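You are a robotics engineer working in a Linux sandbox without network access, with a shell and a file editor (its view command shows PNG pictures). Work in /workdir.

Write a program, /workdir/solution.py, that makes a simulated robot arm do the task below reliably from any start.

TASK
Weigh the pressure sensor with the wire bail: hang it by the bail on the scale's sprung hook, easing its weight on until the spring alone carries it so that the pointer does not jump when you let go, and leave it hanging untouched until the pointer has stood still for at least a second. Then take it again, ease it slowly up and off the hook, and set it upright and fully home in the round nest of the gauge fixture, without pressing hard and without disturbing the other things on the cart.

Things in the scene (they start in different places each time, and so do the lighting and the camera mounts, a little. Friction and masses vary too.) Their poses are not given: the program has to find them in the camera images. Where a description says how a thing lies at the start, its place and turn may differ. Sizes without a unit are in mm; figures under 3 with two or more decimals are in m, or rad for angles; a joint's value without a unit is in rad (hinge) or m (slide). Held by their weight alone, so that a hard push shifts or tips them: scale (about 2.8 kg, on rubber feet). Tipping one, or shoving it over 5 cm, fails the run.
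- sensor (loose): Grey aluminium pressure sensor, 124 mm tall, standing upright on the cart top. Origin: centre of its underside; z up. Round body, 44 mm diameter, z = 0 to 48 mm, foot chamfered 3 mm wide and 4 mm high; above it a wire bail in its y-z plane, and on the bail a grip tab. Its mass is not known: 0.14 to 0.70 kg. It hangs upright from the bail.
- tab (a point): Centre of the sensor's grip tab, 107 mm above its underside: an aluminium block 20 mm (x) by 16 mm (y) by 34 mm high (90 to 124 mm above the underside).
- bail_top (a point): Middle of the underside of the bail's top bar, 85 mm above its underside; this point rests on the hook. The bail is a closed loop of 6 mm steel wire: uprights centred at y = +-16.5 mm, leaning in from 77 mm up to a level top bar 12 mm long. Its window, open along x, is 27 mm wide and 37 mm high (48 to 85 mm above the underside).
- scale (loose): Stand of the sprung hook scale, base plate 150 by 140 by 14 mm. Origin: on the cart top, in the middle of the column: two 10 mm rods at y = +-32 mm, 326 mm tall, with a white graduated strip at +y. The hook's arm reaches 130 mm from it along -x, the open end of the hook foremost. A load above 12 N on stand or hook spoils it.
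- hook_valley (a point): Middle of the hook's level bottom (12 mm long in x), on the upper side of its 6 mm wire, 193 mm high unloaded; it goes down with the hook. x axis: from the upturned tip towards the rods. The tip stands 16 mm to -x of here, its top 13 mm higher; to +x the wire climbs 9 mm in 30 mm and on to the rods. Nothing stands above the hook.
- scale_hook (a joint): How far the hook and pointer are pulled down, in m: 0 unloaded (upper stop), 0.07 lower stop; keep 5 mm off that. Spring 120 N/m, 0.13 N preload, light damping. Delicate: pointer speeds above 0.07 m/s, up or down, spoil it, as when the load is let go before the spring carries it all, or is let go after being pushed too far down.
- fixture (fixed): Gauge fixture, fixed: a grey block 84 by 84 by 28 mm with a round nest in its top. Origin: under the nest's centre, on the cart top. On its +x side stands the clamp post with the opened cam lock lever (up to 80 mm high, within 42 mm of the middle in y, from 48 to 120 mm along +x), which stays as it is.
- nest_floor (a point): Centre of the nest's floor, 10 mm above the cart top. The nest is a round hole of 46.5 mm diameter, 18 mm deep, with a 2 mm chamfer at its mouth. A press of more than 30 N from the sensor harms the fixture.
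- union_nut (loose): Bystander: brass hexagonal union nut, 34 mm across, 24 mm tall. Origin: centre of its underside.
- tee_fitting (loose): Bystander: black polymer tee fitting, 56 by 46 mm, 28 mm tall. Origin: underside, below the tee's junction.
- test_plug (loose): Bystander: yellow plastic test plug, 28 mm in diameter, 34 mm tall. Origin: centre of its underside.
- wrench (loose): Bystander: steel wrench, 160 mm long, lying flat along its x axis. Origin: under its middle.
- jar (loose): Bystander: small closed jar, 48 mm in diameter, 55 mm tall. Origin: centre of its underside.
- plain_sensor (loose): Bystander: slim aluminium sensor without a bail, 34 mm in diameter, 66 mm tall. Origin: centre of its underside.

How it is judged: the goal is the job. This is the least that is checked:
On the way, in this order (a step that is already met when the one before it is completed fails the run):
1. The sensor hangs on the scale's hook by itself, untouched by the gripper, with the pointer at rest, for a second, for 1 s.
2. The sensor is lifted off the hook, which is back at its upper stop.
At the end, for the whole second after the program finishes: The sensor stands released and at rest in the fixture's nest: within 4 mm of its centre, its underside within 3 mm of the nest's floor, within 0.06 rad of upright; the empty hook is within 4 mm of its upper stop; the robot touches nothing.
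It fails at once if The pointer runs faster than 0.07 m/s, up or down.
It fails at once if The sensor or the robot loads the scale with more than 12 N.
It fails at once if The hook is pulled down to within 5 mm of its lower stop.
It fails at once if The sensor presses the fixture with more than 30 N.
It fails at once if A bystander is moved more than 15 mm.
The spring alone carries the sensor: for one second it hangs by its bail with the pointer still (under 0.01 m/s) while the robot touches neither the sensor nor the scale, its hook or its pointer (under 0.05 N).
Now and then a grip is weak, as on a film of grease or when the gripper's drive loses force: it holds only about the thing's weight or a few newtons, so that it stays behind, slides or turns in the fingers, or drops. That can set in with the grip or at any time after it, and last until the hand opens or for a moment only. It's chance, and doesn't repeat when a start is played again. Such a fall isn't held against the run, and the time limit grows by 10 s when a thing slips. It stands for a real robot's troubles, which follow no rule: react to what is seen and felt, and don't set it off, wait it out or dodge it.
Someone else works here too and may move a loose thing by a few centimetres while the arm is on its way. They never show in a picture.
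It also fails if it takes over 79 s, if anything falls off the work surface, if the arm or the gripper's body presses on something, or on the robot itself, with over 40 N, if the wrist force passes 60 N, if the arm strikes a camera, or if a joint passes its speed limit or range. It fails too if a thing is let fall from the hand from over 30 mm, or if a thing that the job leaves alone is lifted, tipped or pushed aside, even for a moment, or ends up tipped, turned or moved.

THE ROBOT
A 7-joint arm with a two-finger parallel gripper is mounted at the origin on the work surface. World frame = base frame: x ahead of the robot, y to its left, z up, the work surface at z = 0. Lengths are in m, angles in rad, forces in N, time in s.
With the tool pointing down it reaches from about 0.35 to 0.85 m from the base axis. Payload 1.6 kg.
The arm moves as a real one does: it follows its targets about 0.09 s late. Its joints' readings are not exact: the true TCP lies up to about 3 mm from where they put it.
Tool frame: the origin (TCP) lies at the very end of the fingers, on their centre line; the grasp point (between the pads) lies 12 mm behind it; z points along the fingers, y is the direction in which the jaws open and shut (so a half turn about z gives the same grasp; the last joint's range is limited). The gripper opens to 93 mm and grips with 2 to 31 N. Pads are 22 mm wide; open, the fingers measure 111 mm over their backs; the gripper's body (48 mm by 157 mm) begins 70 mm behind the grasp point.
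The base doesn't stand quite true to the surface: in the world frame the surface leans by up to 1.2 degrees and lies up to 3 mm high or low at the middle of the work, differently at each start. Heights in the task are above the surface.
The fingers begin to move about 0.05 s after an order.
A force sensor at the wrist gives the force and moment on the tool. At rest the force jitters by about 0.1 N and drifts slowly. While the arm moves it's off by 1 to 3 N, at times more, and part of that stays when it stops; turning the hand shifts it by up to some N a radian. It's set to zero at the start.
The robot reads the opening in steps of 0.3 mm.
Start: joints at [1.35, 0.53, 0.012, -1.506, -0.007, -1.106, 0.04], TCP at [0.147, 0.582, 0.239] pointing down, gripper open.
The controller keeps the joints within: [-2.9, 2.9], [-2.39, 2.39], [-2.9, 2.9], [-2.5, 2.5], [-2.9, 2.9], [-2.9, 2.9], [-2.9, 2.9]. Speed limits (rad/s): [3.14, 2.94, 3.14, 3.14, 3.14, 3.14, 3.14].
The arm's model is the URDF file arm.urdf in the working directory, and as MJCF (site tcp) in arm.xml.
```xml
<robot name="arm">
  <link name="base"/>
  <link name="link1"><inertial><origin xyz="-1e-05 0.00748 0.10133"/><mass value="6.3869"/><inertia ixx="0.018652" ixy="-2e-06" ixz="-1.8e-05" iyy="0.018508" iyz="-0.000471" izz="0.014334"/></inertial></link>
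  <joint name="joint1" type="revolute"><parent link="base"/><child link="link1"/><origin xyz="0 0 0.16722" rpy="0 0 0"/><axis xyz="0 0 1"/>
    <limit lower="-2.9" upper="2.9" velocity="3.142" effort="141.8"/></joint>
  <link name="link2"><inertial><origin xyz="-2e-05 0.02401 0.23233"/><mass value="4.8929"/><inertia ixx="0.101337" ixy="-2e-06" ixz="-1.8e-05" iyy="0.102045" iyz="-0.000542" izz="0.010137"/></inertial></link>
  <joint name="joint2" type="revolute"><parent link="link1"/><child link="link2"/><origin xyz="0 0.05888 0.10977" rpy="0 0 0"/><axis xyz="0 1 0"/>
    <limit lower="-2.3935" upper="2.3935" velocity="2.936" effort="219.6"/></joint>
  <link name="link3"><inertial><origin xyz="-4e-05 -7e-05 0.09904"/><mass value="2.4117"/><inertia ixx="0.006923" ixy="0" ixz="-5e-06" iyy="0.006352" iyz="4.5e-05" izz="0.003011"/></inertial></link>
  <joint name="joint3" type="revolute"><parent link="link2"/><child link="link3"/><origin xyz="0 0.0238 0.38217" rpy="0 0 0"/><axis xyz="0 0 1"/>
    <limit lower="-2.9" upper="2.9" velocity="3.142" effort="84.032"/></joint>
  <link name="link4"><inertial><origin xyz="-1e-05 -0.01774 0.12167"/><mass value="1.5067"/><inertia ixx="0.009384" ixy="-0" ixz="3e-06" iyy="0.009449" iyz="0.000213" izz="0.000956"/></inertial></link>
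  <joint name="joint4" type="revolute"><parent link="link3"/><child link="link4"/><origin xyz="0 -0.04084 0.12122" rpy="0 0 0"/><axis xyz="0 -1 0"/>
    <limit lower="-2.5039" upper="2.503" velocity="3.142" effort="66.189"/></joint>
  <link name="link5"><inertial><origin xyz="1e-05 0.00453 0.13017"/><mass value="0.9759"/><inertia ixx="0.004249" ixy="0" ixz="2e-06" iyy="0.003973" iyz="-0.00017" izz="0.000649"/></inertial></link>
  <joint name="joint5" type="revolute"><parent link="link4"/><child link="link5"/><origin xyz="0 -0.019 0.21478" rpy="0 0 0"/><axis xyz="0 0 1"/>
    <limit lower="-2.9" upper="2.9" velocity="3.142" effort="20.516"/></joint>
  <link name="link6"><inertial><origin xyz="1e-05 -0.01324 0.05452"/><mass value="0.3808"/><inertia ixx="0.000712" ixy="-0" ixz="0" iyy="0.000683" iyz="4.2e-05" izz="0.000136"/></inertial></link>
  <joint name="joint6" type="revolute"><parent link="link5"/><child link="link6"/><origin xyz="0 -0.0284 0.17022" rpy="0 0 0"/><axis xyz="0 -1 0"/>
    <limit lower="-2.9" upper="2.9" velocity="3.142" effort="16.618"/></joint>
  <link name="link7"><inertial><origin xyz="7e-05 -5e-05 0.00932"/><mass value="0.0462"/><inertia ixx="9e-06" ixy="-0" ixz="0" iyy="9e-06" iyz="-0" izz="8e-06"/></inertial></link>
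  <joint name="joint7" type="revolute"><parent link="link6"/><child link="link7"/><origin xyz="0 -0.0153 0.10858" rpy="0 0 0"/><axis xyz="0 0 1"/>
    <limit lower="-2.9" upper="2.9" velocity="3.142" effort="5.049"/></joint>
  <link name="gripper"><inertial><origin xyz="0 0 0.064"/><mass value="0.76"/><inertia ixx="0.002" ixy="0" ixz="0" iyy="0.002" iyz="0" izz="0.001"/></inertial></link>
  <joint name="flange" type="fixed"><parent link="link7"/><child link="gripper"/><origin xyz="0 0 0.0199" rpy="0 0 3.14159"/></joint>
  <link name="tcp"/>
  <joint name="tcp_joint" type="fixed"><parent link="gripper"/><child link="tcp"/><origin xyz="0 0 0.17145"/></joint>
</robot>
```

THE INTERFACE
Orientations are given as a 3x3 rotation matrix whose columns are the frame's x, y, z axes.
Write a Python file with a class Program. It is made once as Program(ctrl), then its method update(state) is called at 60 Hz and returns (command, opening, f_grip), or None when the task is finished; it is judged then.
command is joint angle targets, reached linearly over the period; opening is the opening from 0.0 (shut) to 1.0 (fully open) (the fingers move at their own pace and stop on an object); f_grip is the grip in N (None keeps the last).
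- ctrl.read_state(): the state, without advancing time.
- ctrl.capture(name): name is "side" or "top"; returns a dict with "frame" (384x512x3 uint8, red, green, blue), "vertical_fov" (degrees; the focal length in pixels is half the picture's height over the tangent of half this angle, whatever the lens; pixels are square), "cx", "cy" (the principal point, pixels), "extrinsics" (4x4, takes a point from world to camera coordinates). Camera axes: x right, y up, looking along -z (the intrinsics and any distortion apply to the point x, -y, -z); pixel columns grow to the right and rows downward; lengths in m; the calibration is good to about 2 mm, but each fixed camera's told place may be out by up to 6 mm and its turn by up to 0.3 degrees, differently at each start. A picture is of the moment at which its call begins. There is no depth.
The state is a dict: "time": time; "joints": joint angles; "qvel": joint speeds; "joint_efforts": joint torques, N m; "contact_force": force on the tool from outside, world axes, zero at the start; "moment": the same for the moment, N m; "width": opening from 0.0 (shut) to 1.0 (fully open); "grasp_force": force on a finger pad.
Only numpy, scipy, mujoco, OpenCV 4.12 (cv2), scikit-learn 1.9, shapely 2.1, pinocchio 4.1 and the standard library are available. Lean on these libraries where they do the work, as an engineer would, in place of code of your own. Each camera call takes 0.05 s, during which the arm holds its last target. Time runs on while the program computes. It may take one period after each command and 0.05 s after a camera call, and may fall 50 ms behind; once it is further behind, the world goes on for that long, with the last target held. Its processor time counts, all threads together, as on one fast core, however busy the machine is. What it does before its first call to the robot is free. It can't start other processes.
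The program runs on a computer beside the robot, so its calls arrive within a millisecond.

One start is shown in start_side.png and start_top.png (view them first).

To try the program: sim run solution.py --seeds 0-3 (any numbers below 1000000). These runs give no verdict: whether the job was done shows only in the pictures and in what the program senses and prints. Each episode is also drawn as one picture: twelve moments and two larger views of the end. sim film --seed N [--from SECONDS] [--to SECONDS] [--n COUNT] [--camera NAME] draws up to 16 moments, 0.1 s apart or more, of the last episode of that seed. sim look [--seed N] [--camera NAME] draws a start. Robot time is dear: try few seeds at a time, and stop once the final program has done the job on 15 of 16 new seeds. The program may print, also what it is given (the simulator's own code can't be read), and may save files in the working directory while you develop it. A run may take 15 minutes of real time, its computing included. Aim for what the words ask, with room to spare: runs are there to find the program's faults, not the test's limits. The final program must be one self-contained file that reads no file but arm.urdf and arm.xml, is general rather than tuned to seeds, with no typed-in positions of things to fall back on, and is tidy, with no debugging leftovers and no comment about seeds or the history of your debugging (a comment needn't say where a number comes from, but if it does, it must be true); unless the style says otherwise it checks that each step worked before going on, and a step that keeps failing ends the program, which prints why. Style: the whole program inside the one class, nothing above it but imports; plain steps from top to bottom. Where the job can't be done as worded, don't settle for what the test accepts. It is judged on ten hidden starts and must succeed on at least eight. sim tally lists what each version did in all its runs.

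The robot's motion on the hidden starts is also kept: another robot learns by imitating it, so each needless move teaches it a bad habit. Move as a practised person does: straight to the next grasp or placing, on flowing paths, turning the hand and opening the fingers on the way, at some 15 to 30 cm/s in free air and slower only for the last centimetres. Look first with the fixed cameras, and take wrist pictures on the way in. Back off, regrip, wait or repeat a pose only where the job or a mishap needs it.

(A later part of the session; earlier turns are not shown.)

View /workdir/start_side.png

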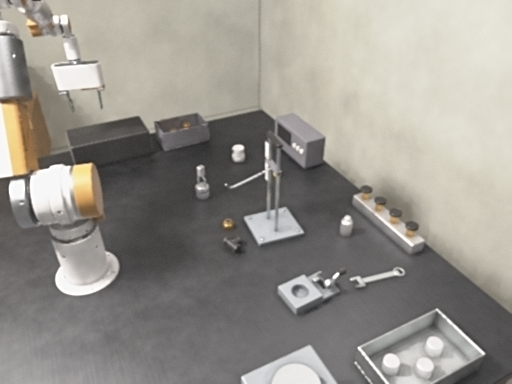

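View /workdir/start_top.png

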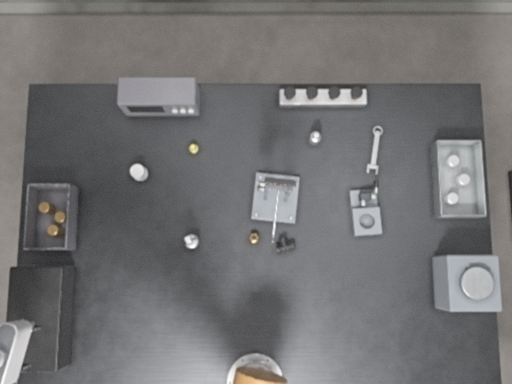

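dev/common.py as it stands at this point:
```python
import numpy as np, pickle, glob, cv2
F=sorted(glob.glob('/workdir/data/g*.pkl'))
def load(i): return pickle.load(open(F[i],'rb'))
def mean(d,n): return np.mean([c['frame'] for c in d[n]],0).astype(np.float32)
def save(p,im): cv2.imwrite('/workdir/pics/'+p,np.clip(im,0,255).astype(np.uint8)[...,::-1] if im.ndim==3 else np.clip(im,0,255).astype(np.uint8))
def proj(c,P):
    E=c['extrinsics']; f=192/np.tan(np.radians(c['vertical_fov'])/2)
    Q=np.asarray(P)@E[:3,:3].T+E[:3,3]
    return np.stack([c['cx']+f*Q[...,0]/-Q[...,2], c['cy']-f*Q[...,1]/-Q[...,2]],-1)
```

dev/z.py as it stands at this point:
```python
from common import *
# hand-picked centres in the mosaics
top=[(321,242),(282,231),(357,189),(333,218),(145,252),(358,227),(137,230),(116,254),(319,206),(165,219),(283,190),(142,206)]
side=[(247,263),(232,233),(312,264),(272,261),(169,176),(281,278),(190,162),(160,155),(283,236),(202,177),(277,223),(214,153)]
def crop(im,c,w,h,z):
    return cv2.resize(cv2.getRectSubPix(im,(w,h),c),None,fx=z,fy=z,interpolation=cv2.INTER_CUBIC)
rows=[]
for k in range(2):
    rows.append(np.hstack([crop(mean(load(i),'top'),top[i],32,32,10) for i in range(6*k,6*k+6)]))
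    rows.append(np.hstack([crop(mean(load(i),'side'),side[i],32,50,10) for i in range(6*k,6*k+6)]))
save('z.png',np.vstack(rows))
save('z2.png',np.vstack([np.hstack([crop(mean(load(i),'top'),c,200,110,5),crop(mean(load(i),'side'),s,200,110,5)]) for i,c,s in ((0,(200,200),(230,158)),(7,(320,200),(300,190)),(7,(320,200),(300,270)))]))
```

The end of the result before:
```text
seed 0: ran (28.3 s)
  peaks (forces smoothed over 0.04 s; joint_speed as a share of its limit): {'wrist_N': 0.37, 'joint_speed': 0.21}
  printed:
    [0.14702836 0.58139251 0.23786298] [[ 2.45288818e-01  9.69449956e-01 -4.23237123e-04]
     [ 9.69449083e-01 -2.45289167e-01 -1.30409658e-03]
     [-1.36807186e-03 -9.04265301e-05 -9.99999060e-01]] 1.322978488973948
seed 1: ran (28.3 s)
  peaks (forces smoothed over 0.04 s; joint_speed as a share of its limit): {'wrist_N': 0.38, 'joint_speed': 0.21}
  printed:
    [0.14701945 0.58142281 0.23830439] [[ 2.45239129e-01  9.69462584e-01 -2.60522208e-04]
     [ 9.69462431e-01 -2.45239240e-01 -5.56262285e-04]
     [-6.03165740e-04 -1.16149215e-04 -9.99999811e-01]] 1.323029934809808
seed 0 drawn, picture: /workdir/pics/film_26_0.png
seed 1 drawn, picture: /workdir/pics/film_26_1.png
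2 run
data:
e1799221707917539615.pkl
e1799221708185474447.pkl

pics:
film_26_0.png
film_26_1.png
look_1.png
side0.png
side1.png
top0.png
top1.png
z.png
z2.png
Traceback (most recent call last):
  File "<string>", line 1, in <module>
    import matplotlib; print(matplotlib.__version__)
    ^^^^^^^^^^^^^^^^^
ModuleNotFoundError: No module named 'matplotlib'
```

```bash
cd /workdir/dev; cat >> common.py <<'E'
def plot(name,t,panels,W=1800,H=220):
    out=[]
    cols=[(200,0,0),(0,150,0),(0,0,220),(200,120,0),(150,0,150),(0,150,150),(0,0,0)]
    for title,Y in panels:
        Y=np.asarray(Y,float).reshape(len(t),-1); im=np.full((H,W,3),255,np.uint8)
        lo,hi=Y.min(),Y.max()+1e-9
        X=70+(t-t[0])/(t[-1]-t[0])*(W-80)
        for v in np.linspace(lo,hi,5):
            y=int(H-15-(v-lo)/(hi-lo)*(H-30)); cv2.line(im,(70,y),(W,y),(220,220,220)); cv2.putText(im,'%.3f'%v,(0,y+4),0,.45,(0,0,0))
        for v in range(int(t[0])+1,int(t[-1])+1):
            x=int(70+(v-t[0])/(t[-1]-t[0])*(W-80)); cv2.line(im,(x,0),(x,H),(230,230,230)); cv2.putText(im,str(v),(x,H-2),0,.4,(0,0,0))
        for k in range(Y.shape[1]):
            cv2.polylines(im,[np.stack([X,H-15-(Y[:,k]-lo)/(hi-lo)*(H-30)],1).astype(np.int32)],False,cols[k])
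        cv2.putText(im,title,(80,14),0,.5,(0,0,0)); out.append(im)
    save(name,np.vstack(out))
E
cat > p1.py <<'E'
from common import *
for k,f in enumerate(sorted(glob.glob('../data/e*.pkl'))):
    log,pics=pickle.load(open(f,'rb')); A={k:np.array([l[k] for l in log]) for k in log[0]}
    plot(f'p{k}.png',A['time'],[('z',np.c_[A['p'][:,2],A['tcp'][:,2]]),('err',np.clip(A['tcp']-A['p'],-.003,.003)),('Fxy',A['contact_force'][:,:2]),('Fz',A['contact_force'][:,2]),('M',A['moment']),('eff',A['joint_efforts'][:,[1,3]]-A['joint_efforts'][900,[1,3]]),('w',A['width'])])
    if k==0: save('z.png',np.vstack([np.hstack([p[n][0]['frame'] for p in pics[1:]]) for n in('top','side')]))
E
python p1.py
```

View /workdir/pics/p0.png

View /workdir/pics/p1.png

View /workdir/pics/z.png

View /workdir/pics/film_26_0.png

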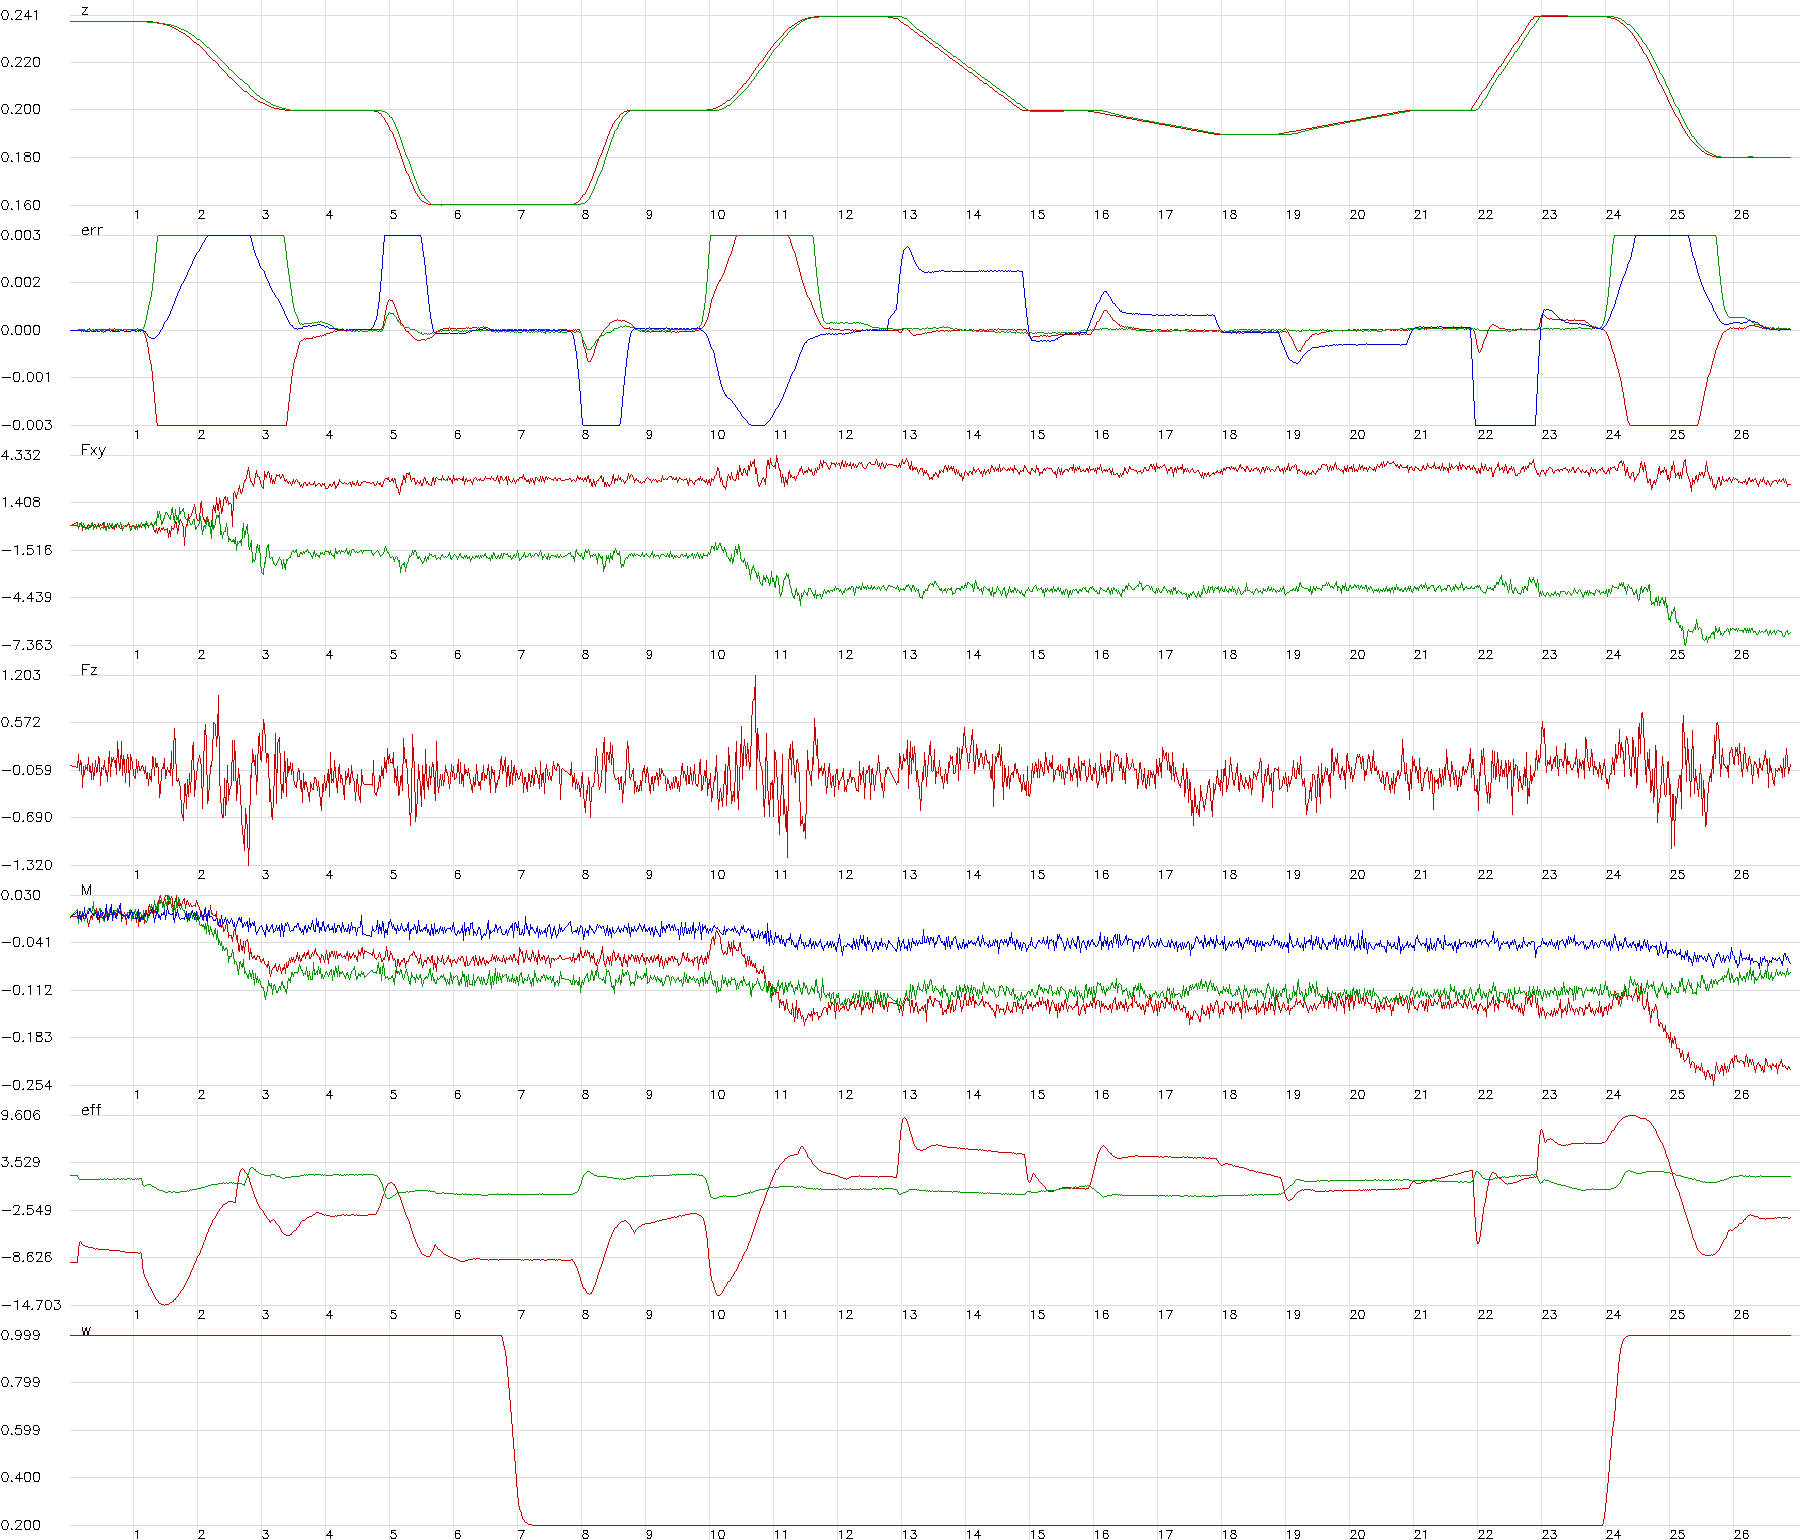

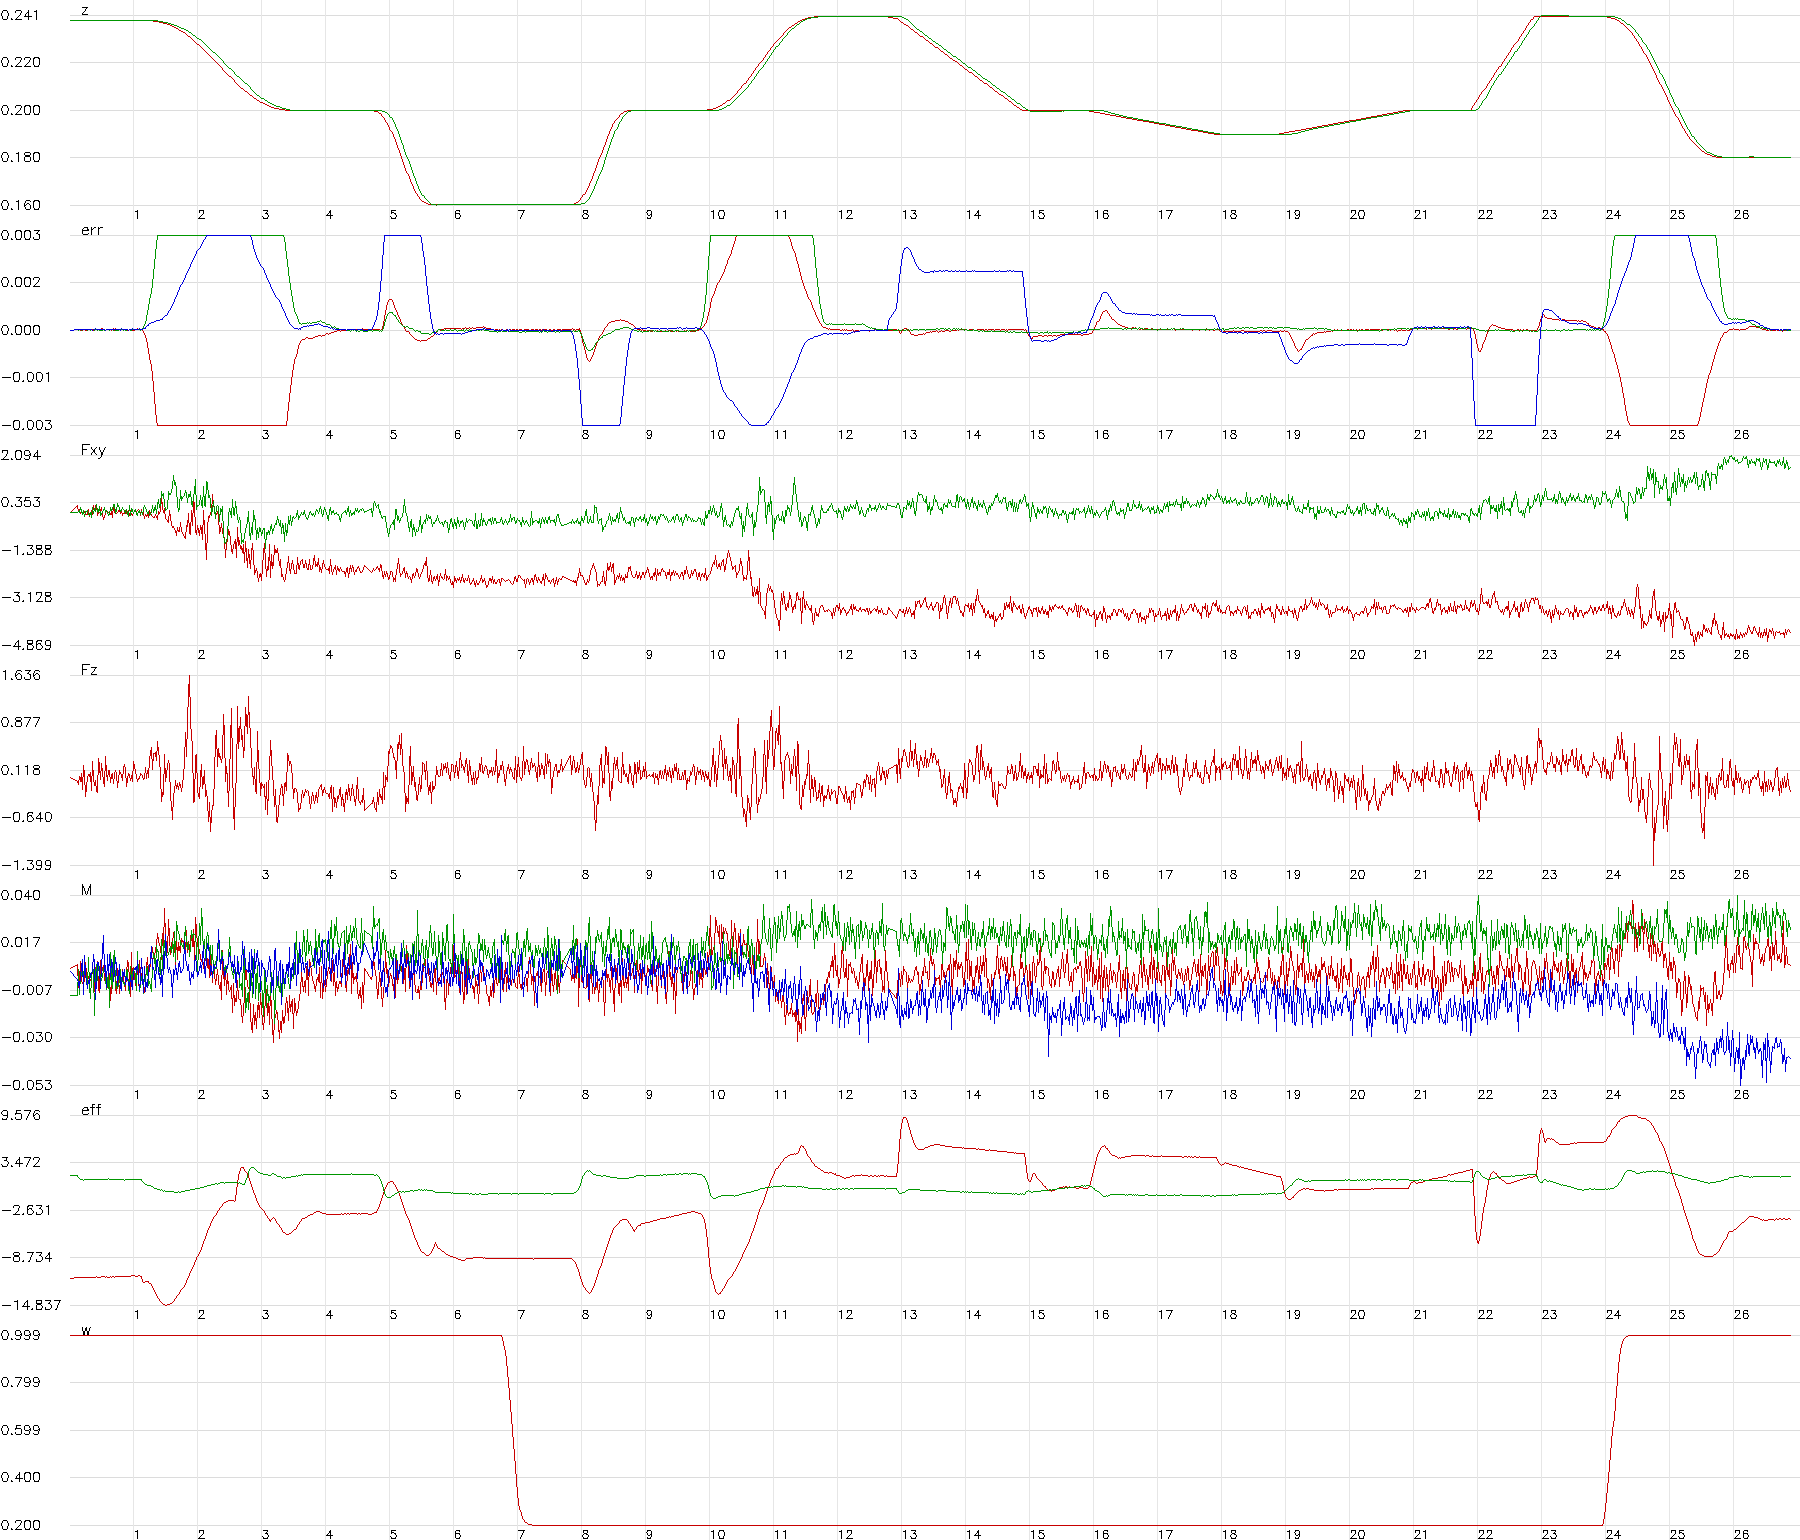

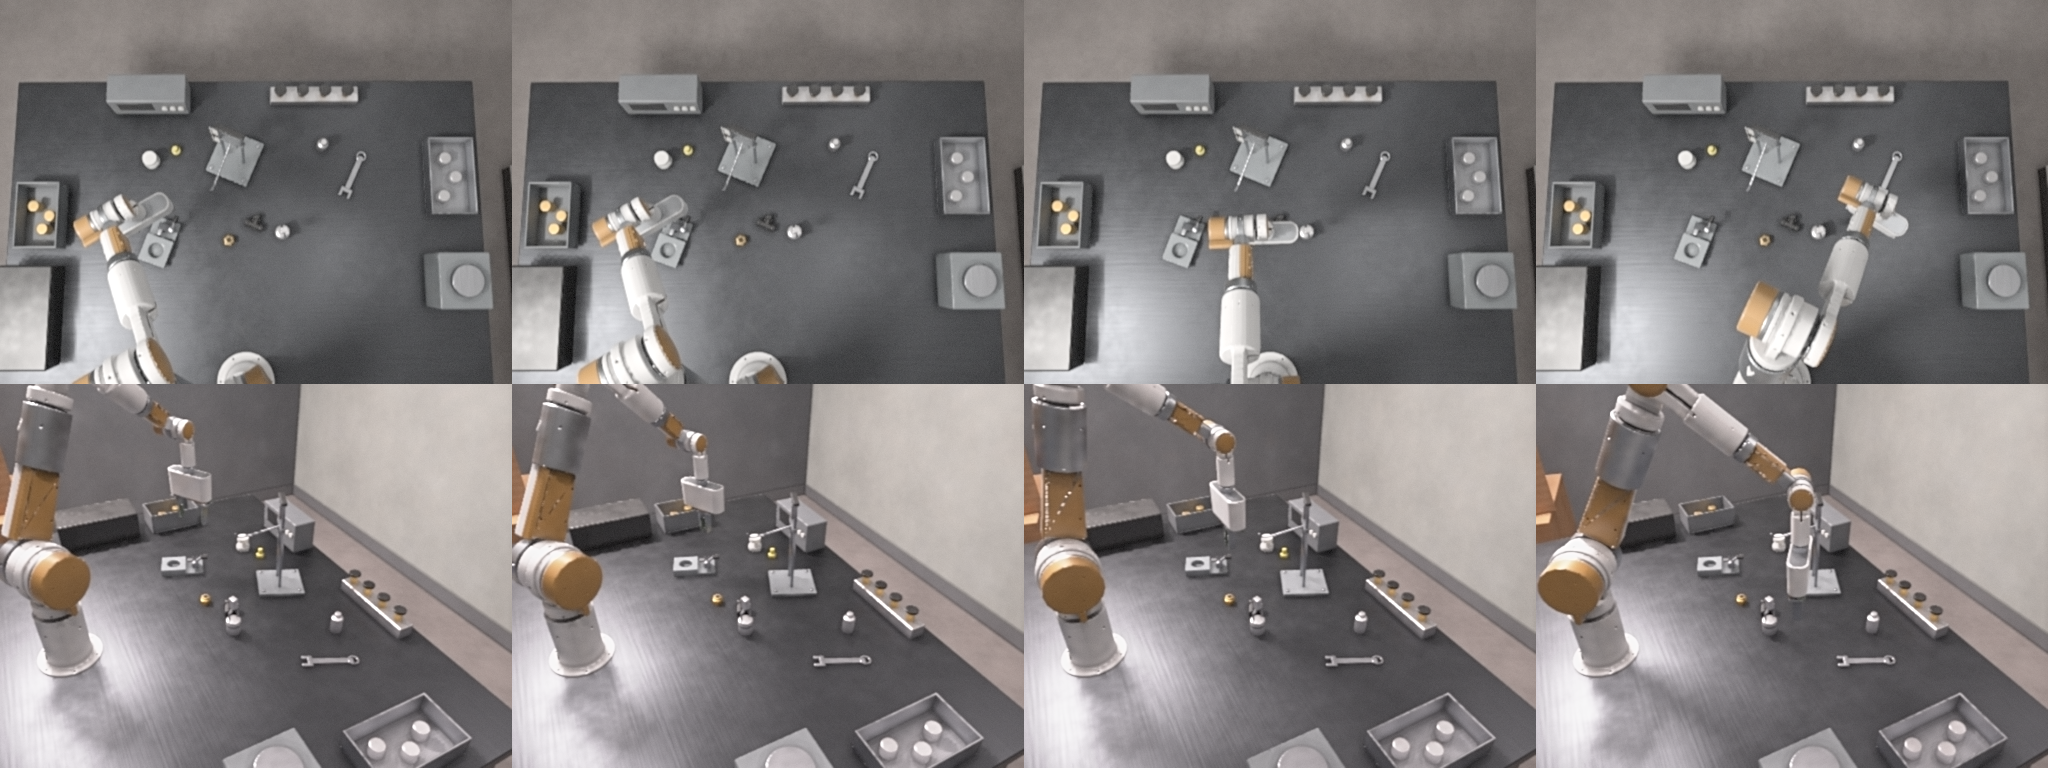

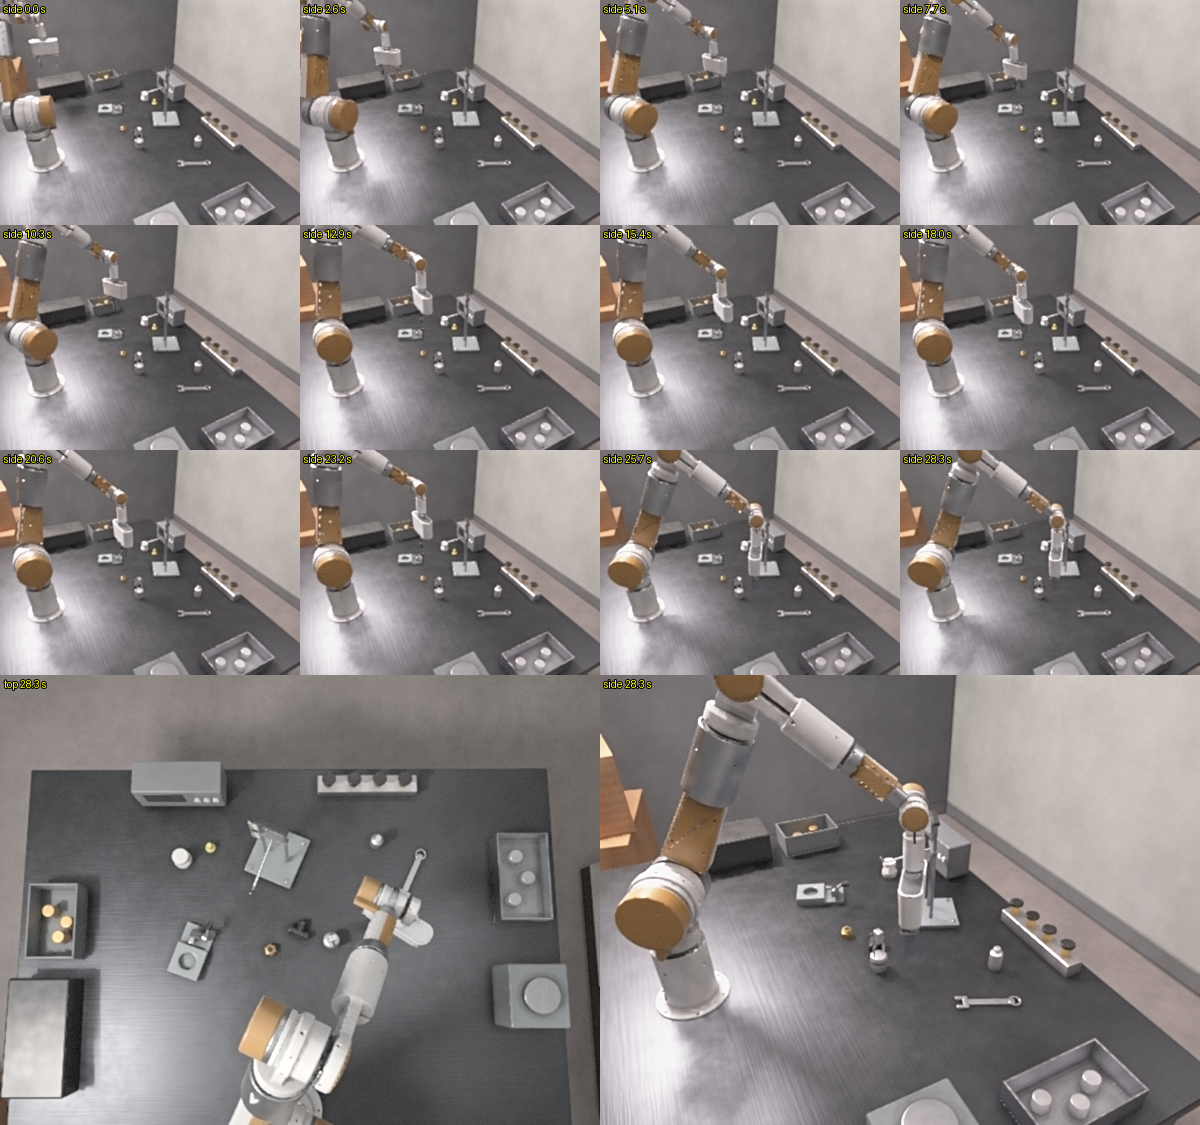

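```bash
cd /workdir/dev; cat >> common.py <<'E'
import mujoco
_m=mujoco.MjModel.from_xml_path('/workdir/arm.xml'); _d=mujoco.MjData(_m)
def fk(q):
    _d.qpos[:]=q; mujoco.mj_kinematics(_m,_d); return _d.site_xpos[0].copy(),_d.site_xmat[0].reshape(3,3).copy()
def zoom(im,c,w,h,z,pts=(),gam=1):
    x0,y0=int(c[0]-w/2),int(c[1]-h/2)
    im=np.pad(im,((200,200),(200,200),(0,0)))[y0+200:y0+200+h,x0+200:x0+200+w].astype(np.float32)
    o=cv2.resize(255*(im/255)**gam,None,fx=z,fy=z,interpolation=cv2.INTER_CUBIC).clip(0,255).astype(np.uint8)
    for P,col in zip(pts,[(255,0,0),(0,255,0),(0,128,255),(255,0,255)]*9):
        for p in np.reshape(P,(-1,2)): cv2.circle(o,(int((p[0]-x0+.5)*z),int((p[1]-y0+.5)*z)),1,col,-1)
    return o
E
cat > z.py <<'E'
from common import *
rows=[]
a=np.linspace(0,2*np.pi,40)
for f in sorted(glob.glob('../data/e*.pkl')):
    log,pics=pickle.load(open(f,'rb'))
    for n in ('side','top'):
        r=[]
        for p in [pics[i] for i in (0,1,3,4)]:
            P,R=fk(p['st']['joints']); c=p[n][0]
            st=lambda z:np.c_[.024*np.cos(a),.024*np.sin(a)+.0545*np.sign(np.sin(a)),a*0+z]@R.T+P
            r.append(zoom(c['frame'],proj(c,P+[0,0,.13]),80,100 if n=='side' else 70,6,[proj(c,st(-.082)),proj(c,P)]))
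        rows.append(np.hstack(r))
save('z.png',np.vstack(rows))
E
python z.py
```

View /workdir/pics/z.png

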